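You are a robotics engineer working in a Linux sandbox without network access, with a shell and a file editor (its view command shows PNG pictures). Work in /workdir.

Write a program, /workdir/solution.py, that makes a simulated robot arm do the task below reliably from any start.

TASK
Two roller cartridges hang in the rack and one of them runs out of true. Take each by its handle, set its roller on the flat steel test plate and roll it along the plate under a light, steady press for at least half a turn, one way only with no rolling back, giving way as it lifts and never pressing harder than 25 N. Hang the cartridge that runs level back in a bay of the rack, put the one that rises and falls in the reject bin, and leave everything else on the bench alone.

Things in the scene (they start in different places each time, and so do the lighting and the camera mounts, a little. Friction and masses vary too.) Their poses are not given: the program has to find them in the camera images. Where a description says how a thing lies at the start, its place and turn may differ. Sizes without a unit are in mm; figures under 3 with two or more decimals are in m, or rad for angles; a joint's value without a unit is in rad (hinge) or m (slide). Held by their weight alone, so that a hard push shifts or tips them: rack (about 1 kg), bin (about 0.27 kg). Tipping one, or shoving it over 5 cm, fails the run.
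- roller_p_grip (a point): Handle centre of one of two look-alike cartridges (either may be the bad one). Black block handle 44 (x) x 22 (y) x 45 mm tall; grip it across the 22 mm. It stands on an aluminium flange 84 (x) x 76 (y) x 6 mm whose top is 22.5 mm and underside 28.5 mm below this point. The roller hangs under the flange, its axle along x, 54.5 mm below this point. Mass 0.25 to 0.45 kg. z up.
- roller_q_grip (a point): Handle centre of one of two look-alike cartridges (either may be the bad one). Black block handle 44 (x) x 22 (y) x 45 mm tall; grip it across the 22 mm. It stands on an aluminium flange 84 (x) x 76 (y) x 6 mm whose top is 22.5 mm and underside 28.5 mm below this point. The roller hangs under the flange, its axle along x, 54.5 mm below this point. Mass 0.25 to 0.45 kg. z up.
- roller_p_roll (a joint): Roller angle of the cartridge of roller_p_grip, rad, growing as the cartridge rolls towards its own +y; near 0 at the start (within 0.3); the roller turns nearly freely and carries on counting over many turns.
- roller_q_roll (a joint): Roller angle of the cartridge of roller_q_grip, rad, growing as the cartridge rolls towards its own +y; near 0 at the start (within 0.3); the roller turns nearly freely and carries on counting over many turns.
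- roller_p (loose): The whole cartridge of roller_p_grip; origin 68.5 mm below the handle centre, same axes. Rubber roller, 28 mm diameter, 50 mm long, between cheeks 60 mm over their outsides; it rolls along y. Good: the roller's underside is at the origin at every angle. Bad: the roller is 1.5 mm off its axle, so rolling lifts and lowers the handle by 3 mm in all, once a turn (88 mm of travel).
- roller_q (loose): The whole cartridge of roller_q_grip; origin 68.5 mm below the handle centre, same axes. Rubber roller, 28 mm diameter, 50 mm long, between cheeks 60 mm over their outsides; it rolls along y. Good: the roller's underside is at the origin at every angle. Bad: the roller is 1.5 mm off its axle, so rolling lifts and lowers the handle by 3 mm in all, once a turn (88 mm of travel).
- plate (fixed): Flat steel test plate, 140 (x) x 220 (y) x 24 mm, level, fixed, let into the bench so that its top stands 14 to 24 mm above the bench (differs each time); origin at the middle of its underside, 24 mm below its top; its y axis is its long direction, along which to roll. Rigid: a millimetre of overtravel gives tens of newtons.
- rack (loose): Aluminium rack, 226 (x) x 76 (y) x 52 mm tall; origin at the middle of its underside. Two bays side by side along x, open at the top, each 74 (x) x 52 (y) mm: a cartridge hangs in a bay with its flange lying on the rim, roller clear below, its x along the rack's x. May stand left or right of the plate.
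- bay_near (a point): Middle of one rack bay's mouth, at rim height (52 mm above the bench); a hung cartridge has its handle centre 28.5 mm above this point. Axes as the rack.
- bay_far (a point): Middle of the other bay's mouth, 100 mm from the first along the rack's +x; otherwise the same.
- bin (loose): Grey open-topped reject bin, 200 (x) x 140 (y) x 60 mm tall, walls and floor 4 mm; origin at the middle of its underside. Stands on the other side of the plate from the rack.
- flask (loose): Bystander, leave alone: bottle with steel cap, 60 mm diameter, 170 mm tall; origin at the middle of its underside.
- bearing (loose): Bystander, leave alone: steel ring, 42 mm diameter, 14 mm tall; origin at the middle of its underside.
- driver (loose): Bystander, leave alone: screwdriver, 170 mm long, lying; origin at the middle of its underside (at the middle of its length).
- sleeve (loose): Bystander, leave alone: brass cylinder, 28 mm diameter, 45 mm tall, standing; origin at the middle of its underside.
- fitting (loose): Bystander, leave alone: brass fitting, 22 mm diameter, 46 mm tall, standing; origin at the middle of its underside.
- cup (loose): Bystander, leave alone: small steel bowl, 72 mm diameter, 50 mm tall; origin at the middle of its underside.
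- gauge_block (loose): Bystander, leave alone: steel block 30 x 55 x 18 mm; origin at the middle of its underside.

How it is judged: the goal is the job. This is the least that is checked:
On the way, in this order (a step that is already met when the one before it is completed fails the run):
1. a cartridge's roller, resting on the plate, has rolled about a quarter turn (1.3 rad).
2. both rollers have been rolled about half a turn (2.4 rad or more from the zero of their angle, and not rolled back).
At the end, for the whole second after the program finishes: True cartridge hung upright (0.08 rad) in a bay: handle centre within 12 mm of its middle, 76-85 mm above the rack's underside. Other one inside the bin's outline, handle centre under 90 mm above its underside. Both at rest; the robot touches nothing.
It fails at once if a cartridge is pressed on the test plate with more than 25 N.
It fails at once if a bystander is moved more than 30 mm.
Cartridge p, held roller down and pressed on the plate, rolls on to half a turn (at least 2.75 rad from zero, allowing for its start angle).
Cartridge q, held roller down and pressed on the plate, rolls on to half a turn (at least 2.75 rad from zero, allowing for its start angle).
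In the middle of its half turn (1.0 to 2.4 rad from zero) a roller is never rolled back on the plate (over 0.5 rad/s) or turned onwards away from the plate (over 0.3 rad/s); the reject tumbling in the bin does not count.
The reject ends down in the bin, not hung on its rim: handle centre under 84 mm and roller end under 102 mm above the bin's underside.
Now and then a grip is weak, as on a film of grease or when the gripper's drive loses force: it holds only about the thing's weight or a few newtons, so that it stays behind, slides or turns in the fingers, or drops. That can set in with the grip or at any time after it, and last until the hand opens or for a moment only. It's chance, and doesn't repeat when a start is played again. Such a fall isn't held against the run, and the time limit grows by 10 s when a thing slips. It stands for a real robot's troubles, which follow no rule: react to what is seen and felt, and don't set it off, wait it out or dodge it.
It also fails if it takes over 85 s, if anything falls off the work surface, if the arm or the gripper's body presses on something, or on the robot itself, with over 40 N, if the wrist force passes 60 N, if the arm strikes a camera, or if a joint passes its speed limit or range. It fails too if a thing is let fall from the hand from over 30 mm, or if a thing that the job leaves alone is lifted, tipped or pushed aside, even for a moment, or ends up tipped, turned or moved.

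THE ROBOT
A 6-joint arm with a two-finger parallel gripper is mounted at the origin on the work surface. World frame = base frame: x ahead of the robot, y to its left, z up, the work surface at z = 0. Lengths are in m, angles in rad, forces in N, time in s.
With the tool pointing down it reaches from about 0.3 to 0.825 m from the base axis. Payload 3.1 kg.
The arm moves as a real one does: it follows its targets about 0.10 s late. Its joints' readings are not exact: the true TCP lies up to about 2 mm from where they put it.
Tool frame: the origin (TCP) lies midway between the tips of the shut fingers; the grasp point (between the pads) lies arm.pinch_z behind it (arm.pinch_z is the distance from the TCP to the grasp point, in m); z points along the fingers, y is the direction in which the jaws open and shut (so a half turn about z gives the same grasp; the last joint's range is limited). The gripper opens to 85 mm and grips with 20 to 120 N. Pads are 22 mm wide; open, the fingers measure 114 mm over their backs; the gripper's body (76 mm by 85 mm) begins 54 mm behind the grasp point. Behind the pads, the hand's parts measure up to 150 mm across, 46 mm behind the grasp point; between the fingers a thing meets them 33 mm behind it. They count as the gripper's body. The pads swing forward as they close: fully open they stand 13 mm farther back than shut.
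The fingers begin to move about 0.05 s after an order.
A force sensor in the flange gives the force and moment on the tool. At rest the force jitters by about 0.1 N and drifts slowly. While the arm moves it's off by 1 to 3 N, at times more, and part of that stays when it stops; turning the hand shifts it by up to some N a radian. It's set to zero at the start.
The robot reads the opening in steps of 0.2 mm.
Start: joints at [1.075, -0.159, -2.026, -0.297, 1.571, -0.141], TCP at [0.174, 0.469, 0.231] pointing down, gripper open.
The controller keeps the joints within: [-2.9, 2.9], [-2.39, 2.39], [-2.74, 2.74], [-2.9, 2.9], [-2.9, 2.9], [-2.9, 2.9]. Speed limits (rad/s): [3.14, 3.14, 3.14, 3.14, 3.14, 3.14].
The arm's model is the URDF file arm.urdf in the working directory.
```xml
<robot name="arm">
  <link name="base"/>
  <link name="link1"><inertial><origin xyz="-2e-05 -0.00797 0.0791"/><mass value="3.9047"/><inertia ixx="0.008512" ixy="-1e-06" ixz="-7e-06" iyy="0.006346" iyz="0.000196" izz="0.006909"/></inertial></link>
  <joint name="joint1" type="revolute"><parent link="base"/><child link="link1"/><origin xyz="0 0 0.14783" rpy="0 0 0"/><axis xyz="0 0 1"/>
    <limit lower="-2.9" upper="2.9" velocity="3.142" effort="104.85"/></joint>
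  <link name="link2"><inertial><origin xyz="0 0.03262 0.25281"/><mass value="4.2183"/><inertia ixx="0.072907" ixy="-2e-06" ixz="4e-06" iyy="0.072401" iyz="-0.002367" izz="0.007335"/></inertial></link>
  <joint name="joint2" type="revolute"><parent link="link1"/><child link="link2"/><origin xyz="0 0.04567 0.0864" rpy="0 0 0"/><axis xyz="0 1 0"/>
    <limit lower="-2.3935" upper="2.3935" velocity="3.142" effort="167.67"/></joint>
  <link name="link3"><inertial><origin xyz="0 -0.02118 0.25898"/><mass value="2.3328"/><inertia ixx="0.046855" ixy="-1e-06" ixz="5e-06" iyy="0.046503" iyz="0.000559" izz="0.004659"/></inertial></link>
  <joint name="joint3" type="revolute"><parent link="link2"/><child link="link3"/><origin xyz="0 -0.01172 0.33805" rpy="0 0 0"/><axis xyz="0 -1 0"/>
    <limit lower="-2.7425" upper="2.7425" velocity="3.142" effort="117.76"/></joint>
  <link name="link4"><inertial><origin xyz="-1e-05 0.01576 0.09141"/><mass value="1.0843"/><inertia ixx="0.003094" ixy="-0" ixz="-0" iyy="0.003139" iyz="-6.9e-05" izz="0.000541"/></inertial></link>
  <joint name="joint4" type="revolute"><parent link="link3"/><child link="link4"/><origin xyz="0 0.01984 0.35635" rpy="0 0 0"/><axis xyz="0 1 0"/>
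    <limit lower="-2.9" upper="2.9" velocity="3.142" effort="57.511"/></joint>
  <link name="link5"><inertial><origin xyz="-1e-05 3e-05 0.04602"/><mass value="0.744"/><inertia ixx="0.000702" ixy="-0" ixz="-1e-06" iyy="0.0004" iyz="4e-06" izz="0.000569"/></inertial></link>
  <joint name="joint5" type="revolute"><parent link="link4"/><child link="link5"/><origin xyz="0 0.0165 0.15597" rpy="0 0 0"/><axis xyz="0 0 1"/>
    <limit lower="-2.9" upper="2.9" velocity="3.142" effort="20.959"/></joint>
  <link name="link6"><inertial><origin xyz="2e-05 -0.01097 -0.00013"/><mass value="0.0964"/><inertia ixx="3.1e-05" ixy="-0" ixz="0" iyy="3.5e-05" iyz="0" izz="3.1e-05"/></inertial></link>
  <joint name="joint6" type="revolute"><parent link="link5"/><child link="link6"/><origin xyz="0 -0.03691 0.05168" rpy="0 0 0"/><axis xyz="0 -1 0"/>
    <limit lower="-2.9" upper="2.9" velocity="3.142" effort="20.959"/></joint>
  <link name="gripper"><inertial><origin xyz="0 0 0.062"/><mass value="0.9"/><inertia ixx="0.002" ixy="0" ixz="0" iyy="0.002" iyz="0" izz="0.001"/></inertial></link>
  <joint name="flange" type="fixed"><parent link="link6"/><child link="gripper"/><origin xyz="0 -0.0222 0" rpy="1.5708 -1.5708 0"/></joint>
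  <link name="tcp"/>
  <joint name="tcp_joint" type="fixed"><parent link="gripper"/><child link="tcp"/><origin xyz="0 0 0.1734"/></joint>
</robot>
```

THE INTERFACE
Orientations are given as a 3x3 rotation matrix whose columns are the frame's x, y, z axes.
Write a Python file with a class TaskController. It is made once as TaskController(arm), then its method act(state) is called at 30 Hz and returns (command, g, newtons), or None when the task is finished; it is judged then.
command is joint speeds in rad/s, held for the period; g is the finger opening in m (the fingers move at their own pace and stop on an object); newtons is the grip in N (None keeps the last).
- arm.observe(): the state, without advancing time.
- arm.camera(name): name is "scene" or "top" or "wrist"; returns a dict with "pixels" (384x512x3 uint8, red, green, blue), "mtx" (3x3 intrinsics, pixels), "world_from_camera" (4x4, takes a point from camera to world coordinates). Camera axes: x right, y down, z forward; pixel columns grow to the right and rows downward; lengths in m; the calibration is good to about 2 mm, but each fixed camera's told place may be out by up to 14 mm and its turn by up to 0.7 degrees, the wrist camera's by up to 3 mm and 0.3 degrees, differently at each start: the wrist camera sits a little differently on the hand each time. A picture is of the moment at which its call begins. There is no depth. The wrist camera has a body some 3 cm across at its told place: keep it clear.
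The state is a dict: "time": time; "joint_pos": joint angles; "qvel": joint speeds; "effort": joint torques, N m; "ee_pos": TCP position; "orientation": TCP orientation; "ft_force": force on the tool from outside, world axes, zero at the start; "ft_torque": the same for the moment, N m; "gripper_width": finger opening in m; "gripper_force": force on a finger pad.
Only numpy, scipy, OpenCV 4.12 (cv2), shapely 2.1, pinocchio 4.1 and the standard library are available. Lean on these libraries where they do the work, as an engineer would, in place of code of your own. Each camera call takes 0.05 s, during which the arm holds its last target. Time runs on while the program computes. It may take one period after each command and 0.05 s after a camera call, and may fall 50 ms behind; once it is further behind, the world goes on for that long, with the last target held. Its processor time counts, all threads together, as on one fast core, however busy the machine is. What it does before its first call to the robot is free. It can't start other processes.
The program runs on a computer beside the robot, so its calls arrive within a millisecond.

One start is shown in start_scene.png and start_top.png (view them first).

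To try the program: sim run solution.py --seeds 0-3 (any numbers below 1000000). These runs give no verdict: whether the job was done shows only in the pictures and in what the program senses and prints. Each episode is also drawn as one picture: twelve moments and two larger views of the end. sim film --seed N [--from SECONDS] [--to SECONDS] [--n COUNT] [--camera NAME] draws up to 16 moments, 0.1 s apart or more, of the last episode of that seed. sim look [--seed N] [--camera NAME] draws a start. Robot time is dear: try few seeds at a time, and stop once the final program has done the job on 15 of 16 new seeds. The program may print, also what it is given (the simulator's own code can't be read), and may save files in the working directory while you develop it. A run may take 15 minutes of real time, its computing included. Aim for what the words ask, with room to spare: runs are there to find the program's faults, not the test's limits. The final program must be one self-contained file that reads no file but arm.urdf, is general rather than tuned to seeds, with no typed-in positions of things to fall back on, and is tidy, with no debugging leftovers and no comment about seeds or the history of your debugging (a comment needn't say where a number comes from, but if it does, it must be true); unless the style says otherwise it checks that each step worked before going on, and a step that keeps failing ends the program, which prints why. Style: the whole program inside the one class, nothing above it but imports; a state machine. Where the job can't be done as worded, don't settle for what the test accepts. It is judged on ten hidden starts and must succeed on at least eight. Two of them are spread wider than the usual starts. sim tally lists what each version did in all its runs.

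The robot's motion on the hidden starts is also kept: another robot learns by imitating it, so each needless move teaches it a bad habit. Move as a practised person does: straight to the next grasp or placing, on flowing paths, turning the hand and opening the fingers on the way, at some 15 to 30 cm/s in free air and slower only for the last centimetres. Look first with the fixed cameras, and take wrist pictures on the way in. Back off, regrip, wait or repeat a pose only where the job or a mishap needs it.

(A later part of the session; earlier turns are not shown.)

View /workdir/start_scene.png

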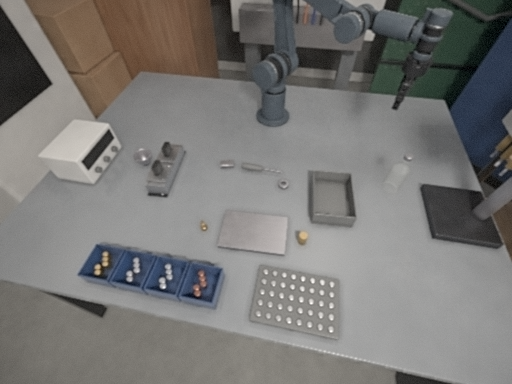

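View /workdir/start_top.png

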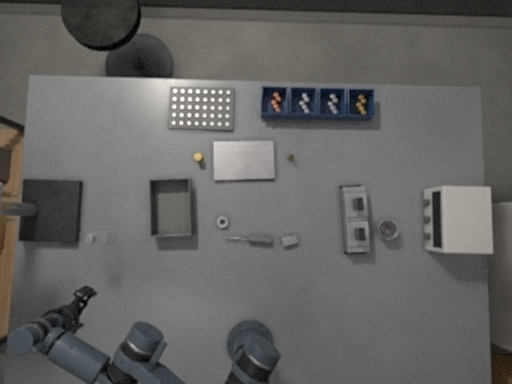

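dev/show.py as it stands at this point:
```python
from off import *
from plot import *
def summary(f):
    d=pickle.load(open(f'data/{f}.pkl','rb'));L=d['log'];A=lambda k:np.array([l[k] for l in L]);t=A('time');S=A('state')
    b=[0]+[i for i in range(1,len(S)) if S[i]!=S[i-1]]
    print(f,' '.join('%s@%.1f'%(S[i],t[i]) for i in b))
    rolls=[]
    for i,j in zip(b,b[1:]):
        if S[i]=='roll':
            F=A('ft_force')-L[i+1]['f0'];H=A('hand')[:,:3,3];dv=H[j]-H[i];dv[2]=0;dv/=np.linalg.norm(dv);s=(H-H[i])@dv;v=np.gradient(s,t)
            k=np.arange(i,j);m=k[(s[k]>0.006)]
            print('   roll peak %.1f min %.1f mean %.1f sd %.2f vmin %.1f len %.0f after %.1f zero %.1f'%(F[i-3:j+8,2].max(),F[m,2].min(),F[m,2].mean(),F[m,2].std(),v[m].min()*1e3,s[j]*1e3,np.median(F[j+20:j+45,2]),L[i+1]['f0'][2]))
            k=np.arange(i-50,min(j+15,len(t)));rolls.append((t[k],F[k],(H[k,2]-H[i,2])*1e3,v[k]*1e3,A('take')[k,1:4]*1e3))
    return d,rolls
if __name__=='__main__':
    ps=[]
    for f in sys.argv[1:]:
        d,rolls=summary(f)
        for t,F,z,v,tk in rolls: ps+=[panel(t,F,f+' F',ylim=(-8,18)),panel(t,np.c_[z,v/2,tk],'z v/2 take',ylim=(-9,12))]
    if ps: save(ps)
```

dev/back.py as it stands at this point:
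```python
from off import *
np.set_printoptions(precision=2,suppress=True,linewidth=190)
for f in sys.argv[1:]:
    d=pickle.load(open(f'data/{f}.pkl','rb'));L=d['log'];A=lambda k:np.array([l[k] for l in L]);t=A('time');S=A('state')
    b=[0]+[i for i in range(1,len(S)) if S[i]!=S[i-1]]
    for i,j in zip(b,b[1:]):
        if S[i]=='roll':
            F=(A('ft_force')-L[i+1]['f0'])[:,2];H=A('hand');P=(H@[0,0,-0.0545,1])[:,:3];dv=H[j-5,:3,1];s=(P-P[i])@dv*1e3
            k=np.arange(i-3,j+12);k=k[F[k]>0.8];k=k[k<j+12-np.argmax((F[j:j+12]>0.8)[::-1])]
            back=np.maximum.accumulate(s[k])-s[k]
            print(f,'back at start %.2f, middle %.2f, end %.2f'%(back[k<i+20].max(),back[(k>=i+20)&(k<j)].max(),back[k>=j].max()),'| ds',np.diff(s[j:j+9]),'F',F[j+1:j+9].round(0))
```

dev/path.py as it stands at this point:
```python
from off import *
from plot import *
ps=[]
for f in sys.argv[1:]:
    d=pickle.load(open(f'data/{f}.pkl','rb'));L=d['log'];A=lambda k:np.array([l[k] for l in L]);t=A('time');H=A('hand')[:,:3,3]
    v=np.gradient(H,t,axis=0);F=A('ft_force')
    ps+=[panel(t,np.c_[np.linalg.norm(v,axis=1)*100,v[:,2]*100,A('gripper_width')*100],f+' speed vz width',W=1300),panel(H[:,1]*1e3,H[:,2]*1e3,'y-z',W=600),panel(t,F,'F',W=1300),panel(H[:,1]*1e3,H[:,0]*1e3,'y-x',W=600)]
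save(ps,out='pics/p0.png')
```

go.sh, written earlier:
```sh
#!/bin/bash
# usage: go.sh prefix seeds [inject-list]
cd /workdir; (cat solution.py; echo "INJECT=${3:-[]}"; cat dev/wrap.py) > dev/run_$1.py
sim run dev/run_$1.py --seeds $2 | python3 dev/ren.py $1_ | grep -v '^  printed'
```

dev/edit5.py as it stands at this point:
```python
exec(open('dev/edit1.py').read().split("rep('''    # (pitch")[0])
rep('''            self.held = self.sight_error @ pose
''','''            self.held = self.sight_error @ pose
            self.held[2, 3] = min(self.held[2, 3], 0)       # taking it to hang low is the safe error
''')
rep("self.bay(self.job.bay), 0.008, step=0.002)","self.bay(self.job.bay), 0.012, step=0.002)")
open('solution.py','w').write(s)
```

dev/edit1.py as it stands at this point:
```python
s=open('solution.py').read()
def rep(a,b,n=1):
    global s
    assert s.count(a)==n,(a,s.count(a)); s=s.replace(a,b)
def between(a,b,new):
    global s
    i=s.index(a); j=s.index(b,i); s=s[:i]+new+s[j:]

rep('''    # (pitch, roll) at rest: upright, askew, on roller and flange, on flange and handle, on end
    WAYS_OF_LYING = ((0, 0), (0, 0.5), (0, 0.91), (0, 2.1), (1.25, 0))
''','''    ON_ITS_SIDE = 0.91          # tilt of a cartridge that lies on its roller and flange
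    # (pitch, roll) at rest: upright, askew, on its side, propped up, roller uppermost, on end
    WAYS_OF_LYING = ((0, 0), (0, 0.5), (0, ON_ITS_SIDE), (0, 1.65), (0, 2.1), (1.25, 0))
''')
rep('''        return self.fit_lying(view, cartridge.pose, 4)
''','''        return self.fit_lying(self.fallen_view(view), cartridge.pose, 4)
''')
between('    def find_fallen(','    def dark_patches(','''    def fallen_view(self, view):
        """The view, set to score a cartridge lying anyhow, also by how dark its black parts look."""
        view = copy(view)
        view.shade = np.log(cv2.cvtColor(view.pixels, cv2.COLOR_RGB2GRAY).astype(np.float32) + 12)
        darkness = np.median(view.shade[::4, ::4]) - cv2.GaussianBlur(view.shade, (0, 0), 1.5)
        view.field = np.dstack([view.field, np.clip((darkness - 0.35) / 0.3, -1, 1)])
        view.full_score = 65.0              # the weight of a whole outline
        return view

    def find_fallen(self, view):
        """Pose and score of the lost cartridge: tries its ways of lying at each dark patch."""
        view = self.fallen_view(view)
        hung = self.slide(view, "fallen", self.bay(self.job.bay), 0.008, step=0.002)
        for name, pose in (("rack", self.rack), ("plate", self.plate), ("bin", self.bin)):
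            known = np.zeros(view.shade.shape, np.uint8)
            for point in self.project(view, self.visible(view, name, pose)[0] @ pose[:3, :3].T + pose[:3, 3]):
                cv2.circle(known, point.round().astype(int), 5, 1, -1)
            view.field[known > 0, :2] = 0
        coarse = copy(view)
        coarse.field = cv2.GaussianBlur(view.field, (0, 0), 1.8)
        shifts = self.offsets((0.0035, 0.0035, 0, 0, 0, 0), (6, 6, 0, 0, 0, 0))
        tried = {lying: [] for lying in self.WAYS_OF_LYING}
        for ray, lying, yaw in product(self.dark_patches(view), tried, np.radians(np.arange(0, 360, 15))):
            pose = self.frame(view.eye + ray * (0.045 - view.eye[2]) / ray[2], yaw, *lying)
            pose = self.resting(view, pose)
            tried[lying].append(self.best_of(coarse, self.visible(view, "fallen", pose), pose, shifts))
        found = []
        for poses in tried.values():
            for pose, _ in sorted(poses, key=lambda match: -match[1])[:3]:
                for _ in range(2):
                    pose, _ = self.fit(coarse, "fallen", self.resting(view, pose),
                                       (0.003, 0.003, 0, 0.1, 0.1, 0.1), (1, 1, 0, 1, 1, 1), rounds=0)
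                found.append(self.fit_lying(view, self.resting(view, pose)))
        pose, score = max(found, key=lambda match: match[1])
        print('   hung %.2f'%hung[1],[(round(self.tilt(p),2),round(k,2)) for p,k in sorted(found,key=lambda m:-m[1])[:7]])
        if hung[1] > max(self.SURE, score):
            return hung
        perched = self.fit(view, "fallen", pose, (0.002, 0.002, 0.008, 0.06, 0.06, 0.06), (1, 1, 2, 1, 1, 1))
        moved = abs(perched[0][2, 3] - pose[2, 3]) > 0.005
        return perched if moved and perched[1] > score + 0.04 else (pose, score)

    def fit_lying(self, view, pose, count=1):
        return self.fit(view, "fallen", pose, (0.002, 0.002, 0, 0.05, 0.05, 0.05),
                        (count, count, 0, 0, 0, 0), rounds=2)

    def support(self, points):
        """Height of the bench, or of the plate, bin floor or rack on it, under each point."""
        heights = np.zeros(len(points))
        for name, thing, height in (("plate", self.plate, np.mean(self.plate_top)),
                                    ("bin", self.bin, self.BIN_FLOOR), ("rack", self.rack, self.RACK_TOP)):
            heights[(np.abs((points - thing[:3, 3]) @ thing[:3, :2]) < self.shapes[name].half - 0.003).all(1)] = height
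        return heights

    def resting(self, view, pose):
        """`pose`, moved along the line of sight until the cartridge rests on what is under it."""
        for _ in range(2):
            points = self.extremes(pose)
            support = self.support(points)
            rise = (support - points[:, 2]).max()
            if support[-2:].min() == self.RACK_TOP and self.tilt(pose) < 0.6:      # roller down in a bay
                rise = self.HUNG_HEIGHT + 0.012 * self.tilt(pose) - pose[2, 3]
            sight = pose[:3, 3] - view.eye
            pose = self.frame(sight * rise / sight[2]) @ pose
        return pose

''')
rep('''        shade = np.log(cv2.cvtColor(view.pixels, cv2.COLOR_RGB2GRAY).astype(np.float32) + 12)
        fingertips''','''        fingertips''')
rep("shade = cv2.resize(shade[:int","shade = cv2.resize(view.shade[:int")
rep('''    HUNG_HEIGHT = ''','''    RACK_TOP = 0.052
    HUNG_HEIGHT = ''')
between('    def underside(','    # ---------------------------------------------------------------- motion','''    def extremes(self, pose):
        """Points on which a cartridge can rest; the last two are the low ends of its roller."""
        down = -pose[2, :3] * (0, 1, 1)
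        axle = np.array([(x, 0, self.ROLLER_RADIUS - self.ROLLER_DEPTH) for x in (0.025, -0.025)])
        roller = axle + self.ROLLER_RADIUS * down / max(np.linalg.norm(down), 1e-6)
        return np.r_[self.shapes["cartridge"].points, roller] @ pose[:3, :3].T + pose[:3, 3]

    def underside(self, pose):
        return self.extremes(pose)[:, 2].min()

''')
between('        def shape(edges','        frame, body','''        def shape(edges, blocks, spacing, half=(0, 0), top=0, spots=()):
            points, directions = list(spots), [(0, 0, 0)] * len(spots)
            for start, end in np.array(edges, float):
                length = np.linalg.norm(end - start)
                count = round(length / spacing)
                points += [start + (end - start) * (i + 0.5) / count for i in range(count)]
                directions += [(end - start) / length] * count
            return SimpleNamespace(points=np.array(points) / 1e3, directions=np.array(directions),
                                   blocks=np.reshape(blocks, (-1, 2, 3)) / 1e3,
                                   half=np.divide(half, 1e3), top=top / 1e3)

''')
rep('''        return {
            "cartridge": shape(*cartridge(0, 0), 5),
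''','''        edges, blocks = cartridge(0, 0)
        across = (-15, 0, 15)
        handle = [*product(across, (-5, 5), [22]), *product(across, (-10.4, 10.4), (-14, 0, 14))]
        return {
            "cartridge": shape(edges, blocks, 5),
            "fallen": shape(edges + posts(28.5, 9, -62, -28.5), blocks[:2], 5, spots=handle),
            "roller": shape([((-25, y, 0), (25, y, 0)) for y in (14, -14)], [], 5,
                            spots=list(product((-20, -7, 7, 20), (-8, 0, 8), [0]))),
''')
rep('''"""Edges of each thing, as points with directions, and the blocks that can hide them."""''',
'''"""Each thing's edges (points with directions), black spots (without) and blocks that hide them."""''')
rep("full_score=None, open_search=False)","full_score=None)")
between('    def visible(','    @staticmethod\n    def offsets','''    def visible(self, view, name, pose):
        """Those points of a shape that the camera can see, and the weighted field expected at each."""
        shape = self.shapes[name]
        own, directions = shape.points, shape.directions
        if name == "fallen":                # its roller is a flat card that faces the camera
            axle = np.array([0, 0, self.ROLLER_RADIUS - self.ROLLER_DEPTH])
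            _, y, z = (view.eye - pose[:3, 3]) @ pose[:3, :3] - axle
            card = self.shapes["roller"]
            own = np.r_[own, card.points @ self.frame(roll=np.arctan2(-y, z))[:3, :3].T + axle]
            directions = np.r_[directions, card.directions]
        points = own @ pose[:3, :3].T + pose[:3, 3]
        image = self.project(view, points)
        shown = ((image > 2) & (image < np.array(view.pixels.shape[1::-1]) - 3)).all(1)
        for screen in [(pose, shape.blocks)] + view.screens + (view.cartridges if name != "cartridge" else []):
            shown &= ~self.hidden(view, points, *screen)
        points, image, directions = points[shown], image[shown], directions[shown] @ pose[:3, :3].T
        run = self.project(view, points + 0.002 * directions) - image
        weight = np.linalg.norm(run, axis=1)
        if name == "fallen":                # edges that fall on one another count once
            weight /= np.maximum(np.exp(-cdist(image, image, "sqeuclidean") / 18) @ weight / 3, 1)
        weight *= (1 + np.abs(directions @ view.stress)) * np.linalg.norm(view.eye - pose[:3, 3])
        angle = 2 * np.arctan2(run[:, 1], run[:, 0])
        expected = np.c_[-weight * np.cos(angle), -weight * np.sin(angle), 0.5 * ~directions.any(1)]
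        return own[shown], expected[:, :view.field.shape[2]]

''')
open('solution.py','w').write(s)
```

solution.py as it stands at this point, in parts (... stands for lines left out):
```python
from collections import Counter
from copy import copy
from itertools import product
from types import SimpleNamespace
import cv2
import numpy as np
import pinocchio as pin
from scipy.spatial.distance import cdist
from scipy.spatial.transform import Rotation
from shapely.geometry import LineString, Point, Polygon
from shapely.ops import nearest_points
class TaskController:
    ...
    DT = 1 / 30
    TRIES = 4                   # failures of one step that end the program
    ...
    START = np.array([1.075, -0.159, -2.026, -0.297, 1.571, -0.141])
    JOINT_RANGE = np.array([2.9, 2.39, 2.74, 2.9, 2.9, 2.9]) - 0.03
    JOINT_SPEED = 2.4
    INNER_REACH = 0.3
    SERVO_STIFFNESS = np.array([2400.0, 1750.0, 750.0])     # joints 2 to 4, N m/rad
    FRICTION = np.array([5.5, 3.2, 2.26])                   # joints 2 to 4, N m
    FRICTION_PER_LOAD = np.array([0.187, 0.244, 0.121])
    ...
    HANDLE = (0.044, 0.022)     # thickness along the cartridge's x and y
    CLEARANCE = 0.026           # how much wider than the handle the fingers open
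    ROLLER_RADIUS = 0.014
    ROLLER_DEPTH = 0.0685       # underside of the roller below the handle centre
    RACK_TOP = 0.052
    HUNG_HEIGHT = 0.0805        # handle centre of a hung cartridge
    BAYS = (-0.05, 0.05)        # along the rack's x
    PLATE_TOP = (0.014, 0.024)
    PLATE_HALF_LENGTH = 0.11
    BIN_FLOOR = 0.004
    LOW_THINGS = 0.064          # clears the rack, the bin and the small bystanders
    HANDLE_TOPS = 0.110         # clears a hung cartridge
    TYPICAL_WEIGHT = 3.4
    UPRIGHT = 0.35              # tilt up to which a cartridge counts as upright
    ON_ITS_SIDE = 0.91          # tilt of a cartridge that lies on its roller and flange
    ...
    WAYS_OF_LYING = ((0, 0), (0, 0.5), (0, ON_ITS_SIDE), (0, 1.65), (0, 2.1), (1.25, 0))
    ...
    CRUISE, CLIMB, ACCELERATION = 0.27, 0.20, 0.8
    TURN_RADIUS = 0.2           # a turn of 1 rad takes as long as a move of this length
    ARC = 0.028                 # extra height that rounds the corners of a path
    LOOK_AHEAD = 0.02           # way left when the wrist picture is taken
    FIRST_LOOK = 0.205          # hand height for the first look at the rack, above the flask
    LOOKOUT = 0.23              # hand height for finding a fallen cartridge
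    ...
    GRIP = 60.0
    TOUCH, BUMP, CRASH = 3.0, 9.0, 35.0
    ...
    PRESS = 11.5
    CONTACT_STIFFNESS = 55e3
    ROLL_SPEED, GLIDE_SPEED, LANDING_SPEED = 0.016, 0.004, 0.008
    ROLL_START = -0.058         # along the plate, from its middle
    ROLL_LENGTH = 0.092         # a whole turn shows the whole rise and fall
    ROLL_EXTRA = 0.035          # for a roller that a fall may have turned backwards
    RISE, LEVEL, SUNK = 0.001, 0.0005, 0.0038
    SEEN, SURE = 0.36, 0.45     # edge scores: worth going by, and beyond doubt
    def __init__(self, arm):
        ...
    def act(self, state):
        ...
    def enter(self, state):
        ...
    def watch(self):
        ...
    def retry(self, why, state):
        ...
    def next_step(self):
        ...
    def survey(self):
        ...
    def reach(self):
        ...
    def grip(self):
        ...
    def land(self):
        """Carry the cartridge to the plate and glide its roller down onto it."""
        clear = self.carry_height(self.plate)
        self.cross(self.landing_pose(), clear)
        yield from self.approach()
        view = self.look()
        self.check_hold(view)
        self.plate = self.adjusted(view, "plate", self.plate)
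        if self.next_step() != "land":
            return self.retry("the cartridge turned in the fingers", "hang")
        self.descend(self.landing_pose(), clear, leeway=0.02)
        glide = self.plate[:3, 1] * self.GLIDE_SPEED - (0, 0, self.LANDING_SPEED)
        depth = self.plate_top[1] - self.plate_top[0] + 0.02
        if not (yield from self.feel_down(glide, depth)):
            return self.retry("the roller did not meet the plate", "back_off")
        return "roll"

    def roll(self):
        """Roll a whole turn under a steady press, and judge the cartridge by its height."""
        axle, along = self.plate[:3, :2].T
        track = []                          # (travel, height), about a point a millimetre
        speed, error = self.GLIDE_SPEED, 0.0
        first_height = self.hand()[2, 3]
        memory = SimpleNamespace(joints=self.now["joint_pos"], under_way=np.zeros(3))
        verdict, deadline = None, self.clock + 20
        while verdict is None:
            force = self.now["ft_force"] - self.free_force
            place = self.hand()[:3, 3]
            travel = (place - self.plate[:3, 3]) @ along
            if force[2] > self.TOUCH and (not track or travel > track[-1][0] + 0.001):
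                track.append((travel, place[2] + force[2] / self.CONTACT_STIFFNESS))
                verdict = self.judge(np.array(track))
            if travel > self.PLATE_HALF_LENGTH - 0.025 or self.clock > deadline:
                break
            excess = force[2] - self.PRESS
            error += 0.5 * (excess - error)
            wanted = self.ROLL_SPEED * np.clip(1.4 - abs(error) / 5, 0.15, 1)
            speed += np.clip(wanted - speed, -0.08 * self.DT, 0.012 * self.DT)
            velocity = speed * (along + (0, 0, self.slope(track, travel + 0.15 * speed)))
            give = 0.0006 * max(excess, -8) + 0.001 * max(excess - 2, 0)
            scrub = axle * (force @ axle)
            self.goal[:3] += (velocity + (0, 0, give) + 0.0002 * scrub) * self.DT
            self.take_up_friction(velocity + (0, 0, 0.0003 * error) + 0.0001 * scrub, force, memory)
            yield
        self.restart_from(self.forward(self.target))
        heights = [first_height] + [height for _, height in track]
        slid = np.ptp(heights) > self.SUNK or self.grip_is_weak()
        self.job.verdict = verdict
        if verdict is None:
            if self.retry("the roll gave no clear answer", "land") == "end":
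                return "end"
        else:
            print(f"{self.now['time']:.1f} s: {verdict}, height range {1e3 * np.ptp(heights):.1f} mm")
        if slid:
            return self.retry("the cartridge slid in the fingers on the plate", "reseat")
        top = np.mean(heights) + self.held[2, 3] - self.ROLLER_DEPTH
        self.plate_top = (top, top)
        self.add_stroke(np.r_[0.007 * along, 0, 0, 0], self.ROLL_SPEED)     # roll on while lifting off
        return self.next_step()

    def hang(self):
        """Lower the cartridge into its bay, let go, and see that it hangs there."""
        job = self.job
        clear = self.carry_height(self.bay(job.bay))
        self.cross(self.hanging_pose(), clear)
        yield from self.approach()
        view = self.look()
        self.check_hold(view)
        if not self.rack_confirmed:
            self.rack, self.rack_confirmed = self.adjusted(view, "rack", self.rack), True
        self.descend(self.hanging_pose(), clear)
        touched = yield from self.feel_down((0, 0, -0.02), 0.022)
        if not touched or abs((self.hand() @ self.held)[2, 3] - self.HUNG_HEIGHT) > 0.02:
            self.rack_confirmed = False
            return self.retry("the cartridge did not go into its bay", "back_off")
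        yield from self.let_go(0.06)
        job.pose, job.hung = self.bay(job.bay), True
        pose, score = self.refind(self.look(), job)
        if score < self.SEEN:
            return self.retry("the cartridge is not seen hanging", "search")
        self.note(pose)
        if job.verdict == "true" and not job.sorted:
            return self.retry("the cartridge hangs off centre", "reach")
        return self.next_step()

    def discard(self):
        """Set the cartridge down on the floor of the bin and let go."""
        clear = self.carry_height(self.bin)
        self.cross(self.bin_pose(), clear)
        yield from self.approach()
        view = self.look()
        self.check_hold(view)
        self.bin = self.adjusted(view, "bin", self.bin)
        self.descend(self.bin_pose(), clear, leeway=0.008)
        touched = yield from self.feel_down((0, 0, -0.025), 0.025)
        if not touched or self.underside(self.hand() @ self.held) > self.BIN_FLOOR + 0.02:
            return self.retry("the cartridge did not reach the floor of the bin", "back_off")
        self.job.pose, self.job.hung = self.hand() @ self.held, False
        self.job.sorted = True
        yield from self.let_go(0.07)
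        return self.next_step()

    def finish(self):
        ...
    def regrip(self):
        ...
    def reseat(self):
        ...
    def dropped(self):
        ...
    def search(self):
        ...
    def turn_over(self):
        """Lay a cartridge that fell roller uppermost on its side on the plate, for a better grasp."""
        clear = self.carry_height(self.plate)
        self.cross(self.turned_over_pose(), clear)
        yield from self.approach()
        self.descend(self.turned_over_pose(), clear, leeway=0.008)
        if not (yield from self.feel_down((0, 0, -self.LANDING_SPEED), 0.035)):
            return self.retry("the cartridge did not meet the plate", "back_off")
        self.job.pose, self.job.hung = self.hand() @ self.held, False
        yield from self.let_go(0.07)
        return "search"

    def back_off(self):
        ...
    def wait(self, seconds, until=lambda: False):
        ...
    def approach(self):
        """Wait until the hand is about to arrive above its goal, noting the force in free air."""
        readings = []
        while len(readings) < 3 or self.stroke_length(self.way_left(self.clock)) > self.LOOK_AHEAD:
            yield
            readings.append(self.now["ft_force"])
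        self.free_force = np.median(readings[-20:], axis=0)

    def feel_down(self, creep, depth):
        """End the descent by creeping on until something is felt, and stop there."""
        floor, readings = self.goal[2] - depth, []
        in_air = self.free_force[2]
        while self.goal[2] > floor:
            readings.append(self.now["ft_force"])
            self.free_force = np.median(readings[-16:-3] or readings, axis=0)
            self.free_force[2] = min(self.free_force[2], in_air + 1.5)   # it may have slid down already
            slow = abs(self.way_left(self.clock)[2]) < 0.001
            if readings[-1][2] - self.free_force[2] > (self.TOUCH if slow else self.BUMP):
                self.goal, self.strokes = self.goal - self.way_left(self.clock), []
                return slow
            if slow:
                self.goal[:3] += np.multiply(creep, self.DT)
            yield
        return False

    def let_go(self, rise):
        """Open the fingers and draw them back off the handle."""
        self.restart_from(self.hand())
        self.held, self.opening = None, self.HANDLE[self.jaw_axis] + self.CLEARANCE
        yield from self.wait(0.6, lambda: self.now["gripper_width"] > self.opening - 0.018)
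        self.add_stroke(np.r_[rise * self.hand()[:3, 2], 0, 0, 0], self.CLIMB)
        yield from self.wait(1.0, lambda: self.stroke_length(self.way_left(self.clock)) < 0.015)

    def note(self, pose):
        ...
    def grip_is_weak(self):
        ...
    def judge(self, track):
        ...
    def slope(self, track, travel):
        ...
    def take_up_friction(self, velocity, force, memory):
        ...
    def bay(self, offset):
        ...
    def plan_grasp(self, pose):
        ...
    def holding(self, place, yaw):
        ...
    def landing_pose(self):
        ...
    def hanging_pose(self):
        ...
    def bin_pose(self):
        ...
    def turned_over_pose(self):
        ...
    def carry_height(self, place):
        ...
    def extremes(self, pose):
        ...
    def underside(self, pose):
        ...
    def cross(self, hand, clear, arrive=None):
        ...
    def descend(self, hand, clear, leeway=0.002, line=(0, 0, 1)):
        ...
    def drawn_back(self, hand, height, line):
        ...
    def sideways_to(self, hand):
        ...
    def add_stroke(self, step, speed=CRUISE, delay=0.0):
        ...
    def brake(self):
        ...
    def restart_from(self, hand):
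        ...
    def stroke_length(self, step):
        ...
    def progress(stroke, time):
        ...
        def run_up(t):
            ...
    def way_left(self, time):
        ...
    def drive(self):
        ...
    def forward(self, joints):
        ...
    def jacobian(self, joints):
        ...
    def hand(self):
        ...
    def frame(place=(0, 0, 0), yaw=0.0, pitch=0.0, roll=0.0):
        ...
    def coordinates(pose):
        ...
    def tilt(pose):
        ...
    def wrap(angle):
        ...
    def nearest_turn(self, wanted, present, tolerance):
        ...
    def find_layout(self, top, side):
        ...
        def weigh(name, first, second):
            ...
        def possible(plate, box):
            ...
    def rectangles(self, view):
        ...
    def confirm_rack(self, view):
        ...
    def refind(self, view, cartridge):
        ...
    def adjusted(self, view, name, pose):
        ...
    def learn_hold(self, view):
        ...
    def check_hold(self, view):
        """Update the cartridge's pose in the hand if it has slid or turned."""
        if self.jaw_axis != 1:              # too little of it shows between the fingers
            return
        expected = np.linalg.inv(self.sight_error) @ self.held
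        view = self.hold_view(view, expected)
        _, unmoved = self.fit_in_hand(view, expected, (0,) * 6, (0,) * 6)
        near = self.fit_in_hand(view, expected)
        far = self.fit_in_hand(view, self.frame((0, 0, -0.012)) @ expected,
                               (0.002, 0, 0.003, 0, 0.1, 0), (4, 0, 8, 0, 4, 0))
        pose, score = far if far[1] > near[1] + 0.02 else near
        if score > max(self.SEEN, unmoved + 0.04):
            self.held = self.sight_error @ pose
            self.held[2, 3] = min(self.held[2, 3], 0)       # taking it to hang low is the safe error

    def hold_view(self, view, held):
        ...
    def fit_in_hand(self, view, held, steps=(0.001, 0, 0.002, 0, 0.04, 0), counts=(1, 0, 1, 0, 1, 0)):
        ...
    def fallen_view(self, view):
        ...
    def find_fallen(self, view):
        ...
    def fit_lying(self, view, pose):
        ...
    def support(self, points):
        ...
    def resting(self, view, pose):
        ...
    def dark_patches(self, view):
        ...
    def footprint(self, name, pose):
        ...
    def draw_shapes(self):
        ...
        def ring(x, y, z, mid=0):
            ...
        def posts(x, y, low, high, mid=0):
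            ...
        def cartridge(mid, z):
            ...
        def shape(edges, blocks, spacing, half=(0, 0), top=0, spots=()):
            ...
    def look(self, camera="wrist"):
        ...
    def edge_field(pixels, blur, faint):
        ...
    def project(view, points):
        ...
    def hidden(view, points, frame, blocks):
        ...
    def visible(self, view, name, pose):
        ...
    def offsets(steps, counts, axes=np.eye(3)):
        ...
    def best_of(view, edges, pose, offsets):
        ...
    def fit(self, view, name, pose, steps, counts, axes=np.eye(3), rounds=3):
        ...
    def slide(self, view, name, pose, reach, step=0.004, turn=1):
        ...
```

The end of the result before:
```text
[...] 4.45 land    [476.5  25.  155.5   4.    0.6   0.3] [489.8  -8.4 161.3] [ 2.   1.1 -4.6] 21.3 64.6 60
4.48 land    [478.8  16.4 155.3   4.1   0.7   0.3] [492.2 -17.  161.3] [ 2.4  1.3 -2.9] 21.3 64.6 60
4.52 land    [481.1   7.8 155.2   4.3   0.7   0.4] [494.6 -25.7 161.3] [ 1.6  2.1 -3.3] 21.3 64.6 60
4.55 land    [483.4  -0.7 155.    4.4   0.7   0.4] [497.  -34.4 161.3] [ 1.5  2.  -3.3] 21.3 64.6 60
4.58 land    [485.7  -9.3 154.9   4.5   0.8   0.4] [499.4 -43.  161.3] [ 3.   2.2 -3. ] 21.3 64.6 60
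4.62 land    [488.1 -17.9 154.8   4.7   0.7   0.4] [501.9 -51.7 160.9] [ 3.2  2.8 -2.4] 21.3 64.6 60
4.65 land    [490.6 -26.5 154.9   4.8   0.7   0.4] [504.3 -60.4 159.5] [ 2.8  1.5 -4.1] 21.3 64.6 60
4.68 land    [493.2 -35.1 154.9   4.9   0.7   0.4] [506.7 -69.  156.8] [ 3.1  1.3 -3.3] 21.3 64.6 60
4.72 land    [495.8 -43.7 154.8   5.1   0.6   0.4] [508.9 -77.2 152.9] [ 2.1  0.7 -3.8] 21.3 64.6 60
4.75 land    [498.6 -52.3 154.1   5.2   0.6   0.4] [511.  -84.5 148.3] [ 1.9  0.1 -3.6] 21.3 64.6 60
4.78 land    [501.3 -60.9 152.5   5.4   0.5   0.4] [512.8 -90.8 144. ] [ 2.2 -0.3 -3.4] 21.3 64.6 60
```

```bash
cd /workdir && cat > dev/edit7.py <<'E'
exec(open('dev/edit1.py').read().split("rep('''    # (pitch")[0])
between('    def feel_down(','    def let_go(','''    def feel_down(self, creep, depth):
        """End the descent by creeping on until something is felt. Returns what went wrong, if anything."""
        floor, readings = self.goal[2] - depth, []
        in_air, was_firm = self.free_force[2], not self.grip_is_weak()
        while self.goal[2] > floor:
            readings.append(self.now["ft_force"])
            self.free_force = np.median(readings[-16:-3] or readings, axis=0)
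            self.free_force[2] = min(self.free_force[2], in_air + 1.5)   # it may have slid down already
            slow = abs(self.way_left(self.clock)[2]) < 0.001
            if readings[-1][2] - self.free_force[2] > (self.TOUCH if slow else self.BUMP):
                self.goal, self.strokes = self.goal - self.way_left(self.clock), []
                return None if slow else "the cartridge touched down early"
            if slow:
                self.goal[:3] += np.multiply(creep, self.DT)
            elif was_firm and self.grip_is_weak():
                return "the grip gave way on the way down"
            yield
        return "nothing was felt under the cartridge"

''')
rep('''        if not (yield from self.feel_down(glide, depth)):
            return self.retry("the roller did not meet the plate", "back_off")
        return "roll"
''','''        trouble = yield from self.feel_down(glide, depth)
        return self.retry(trouble, "back_off") if trouble else "roll"
''')
rep('''        touched = yield from self.feel_down((0, 0, -0.02), 0.022)
        if not touched or abs((self.hand() @ self.held)[2, 3] - self.HUNG_HEIGHT) > 0.02:
            self.rack_confirmed = False
            return self.retry("the cartridge did not go into its bay", "back_off")
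''','''        trouble = yield from self.feel_down((0, 0, -0.02), 0.022)
        if trouble or abs((self.hand() @ self.held)[2, 3] - self.HUNG_HEIGHT) > 0.02:
            self.rack_confirmed = self.grip_is_weak()       # a slip is no reason to doubt the rack
            return self.retry(trouble or "the cartridge did not go into its bay", "back_off")
''')
rep('''        touched = yield from self.feel_down((0, 0, -0.025), 0.025)
        if not touched or self.underside(self.hand() @ self.held) > self.BIN_FLOOR + 0.02:
            return self.retry("the cartridge did not reach the floor of the bin", "back_off")
''','''        trouble = yield from self.feel_down((0, 0, -0.025), 0.025)
        if trouble or self.underside(self.hand() @ self.held) > self.BIN_FLOOR + 0.02:
            return self.retry(trouble or "the cartridge did not reach the floor of the bin", "back_off")
''')
rep('''        if not (yield from self.feel_down((0, 0, -self.LANDING_SPEED), 0.035)):
            return self.retry("the cartridge did not meet the plate", "back_off")
''','''        trouble = yield from self.feel_down((0, 0, -self.LANDING_SPEED), 0.035)
        if trouble:
            return self.retry(trouble, "back_off")
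''')
rep('''        self.add_stroke(np.r_[0.007 * along, 0, 0, 0], self.ROLL_SPEED)     # roll on while lifting off
''','''        self.add_stroke(np.r_[0.009 * along + (0, 0, 0.011), 0, 0, 0], 0.025)       # ease off, rolling on
        yield from self.wait(0.4, lambda: (self.now["ft_force"] - self.free_force)[2] < self.PRESS / 2)
''')
rep("unmoved + 0.04","unmoved + 0.07")
open('solution.py','w').write(s)
E
python3 dev/edit7.py; dev/go.sh l 100 "[('land',1,2.05,0.12,0.0226)]";  dev/go.sh l 15 "[('land',2,1.95,0.15,0.0226),('hang',1,1.55,0.12,0.0226)]"; python3 dev/show.py l_100 l_15; python3 dev/back.py l_100 l_15; python3 dev/path.py l_100 l_15
```

View /workdir/pics/p0.png

```text
seed 100: ran (38.72 s, 0.2 s of it while the program computed)
  peaks (forces smoothed over 0.04 s; joint_speed as a share of its limit): {'wrist_N': 26.77, 'joint_speed': 0.29}
    3.6 s: the cartridge left the fingers over its bay
    5.2 s: the grip was weak
    15.9 s: reject, height range 3.1 mm
    32.5 s: true, height range 0.1 mm
    34.7 s: the hand ran into something
    Done.
seed 100 drawn, picture: /workdir/pics/film_54_100.png
1 run
seed 15: ran (35.46 s, 0.17 s of it while the program computed)
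  peaks (forces smoothed over 0.04 s; joint_speed as a share of its limit): {'wrist_N': 10.81, 'joint_speed': 0.29}
    13.2 s: true, height range 0.1 mm
    inject hang 14.94
    15.0 s: the grip gave way on the way down
    inject land 20.66
    20.7 s: the grip gave way on the way down
    29.4 s: reject, height range 3.0 mm
    Done.
seed 15 drawn, picture: /workdir/pics/film_55_15.png
1 run
l_100 survey@0.0 reach@0.3 grip@2.6 land@3.0 dropped@3.6 reach@3.6 grip@4.7 land@5.0 regrip@5.2 grip@5.3 land@5.6 roll@9.6 discard@16.1 reach@19.4 grip@22.6 land@23.0 roll@26.3 hang@32.8 back_off@34.7 hang@35.2 finish@36.9 end@37.4
   roll peak 13.6 min 6.4 mean 11.0 sd 0.95 vmin 9.9 len 95 after -0.1 zero -3.2
   roll peak 12.0 min 6.9 mean 11.1 sd 0.64 vmin -0.5 len 95 after -0.2 zero -2.6
l_15 survey@0.0 reach@0.3 grip@2.6 land@3.0 roll@6.9 hang@13.4 back_off@15.0 hang@15.5 reach@17.1 grip@18.3 land@18.6 back_off@20.7 land@21.2 roll@22.7 discard@29.6 finish@33.2 end@34.2
   roll peak 12.7 min 8.1 mean 11.0 sd 0.53 vmin 14.2 len 96 after -0.0 zero -2.4
   roll peak 13.3 min 6.2 mean 11.1 sd 0.64 vmin 13.0 len 97 after -0.5 zero -2.3
l_100 back at start 0.00, middle 0.00, end 0.00 | ds [0.41 0.52 0.65 0.73 0.63 0.6  0.72 0.68] F [ 6.  5.  4.  2. -2. -3. -2. -2.]
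l_100 back at start 0.00, middle 0.09, end 0.22 | ds [-0.07 -0.07  0.8   1.17  1.11  1.04  0.93  0.74] F [ 4.  3.  1. -1. -2. -1. -1. -1.]
l_15 back at start 0.41, middle 0.00, end 0.00 | ds [0.64 0.72 0.85 1.03 0.87 0.74 0.79 0.89] F [ 2.  2. -0. -2. -3. -3. -2. -1.]
l_15 back at start 2.59, middle 1.28, end 0.00 | ds [0.86 0.93 1.01 1.06 1.23 1.16 1.06 0.92] F [ 4.  3.  3.  0. -2. -3. -2. -3.]
```

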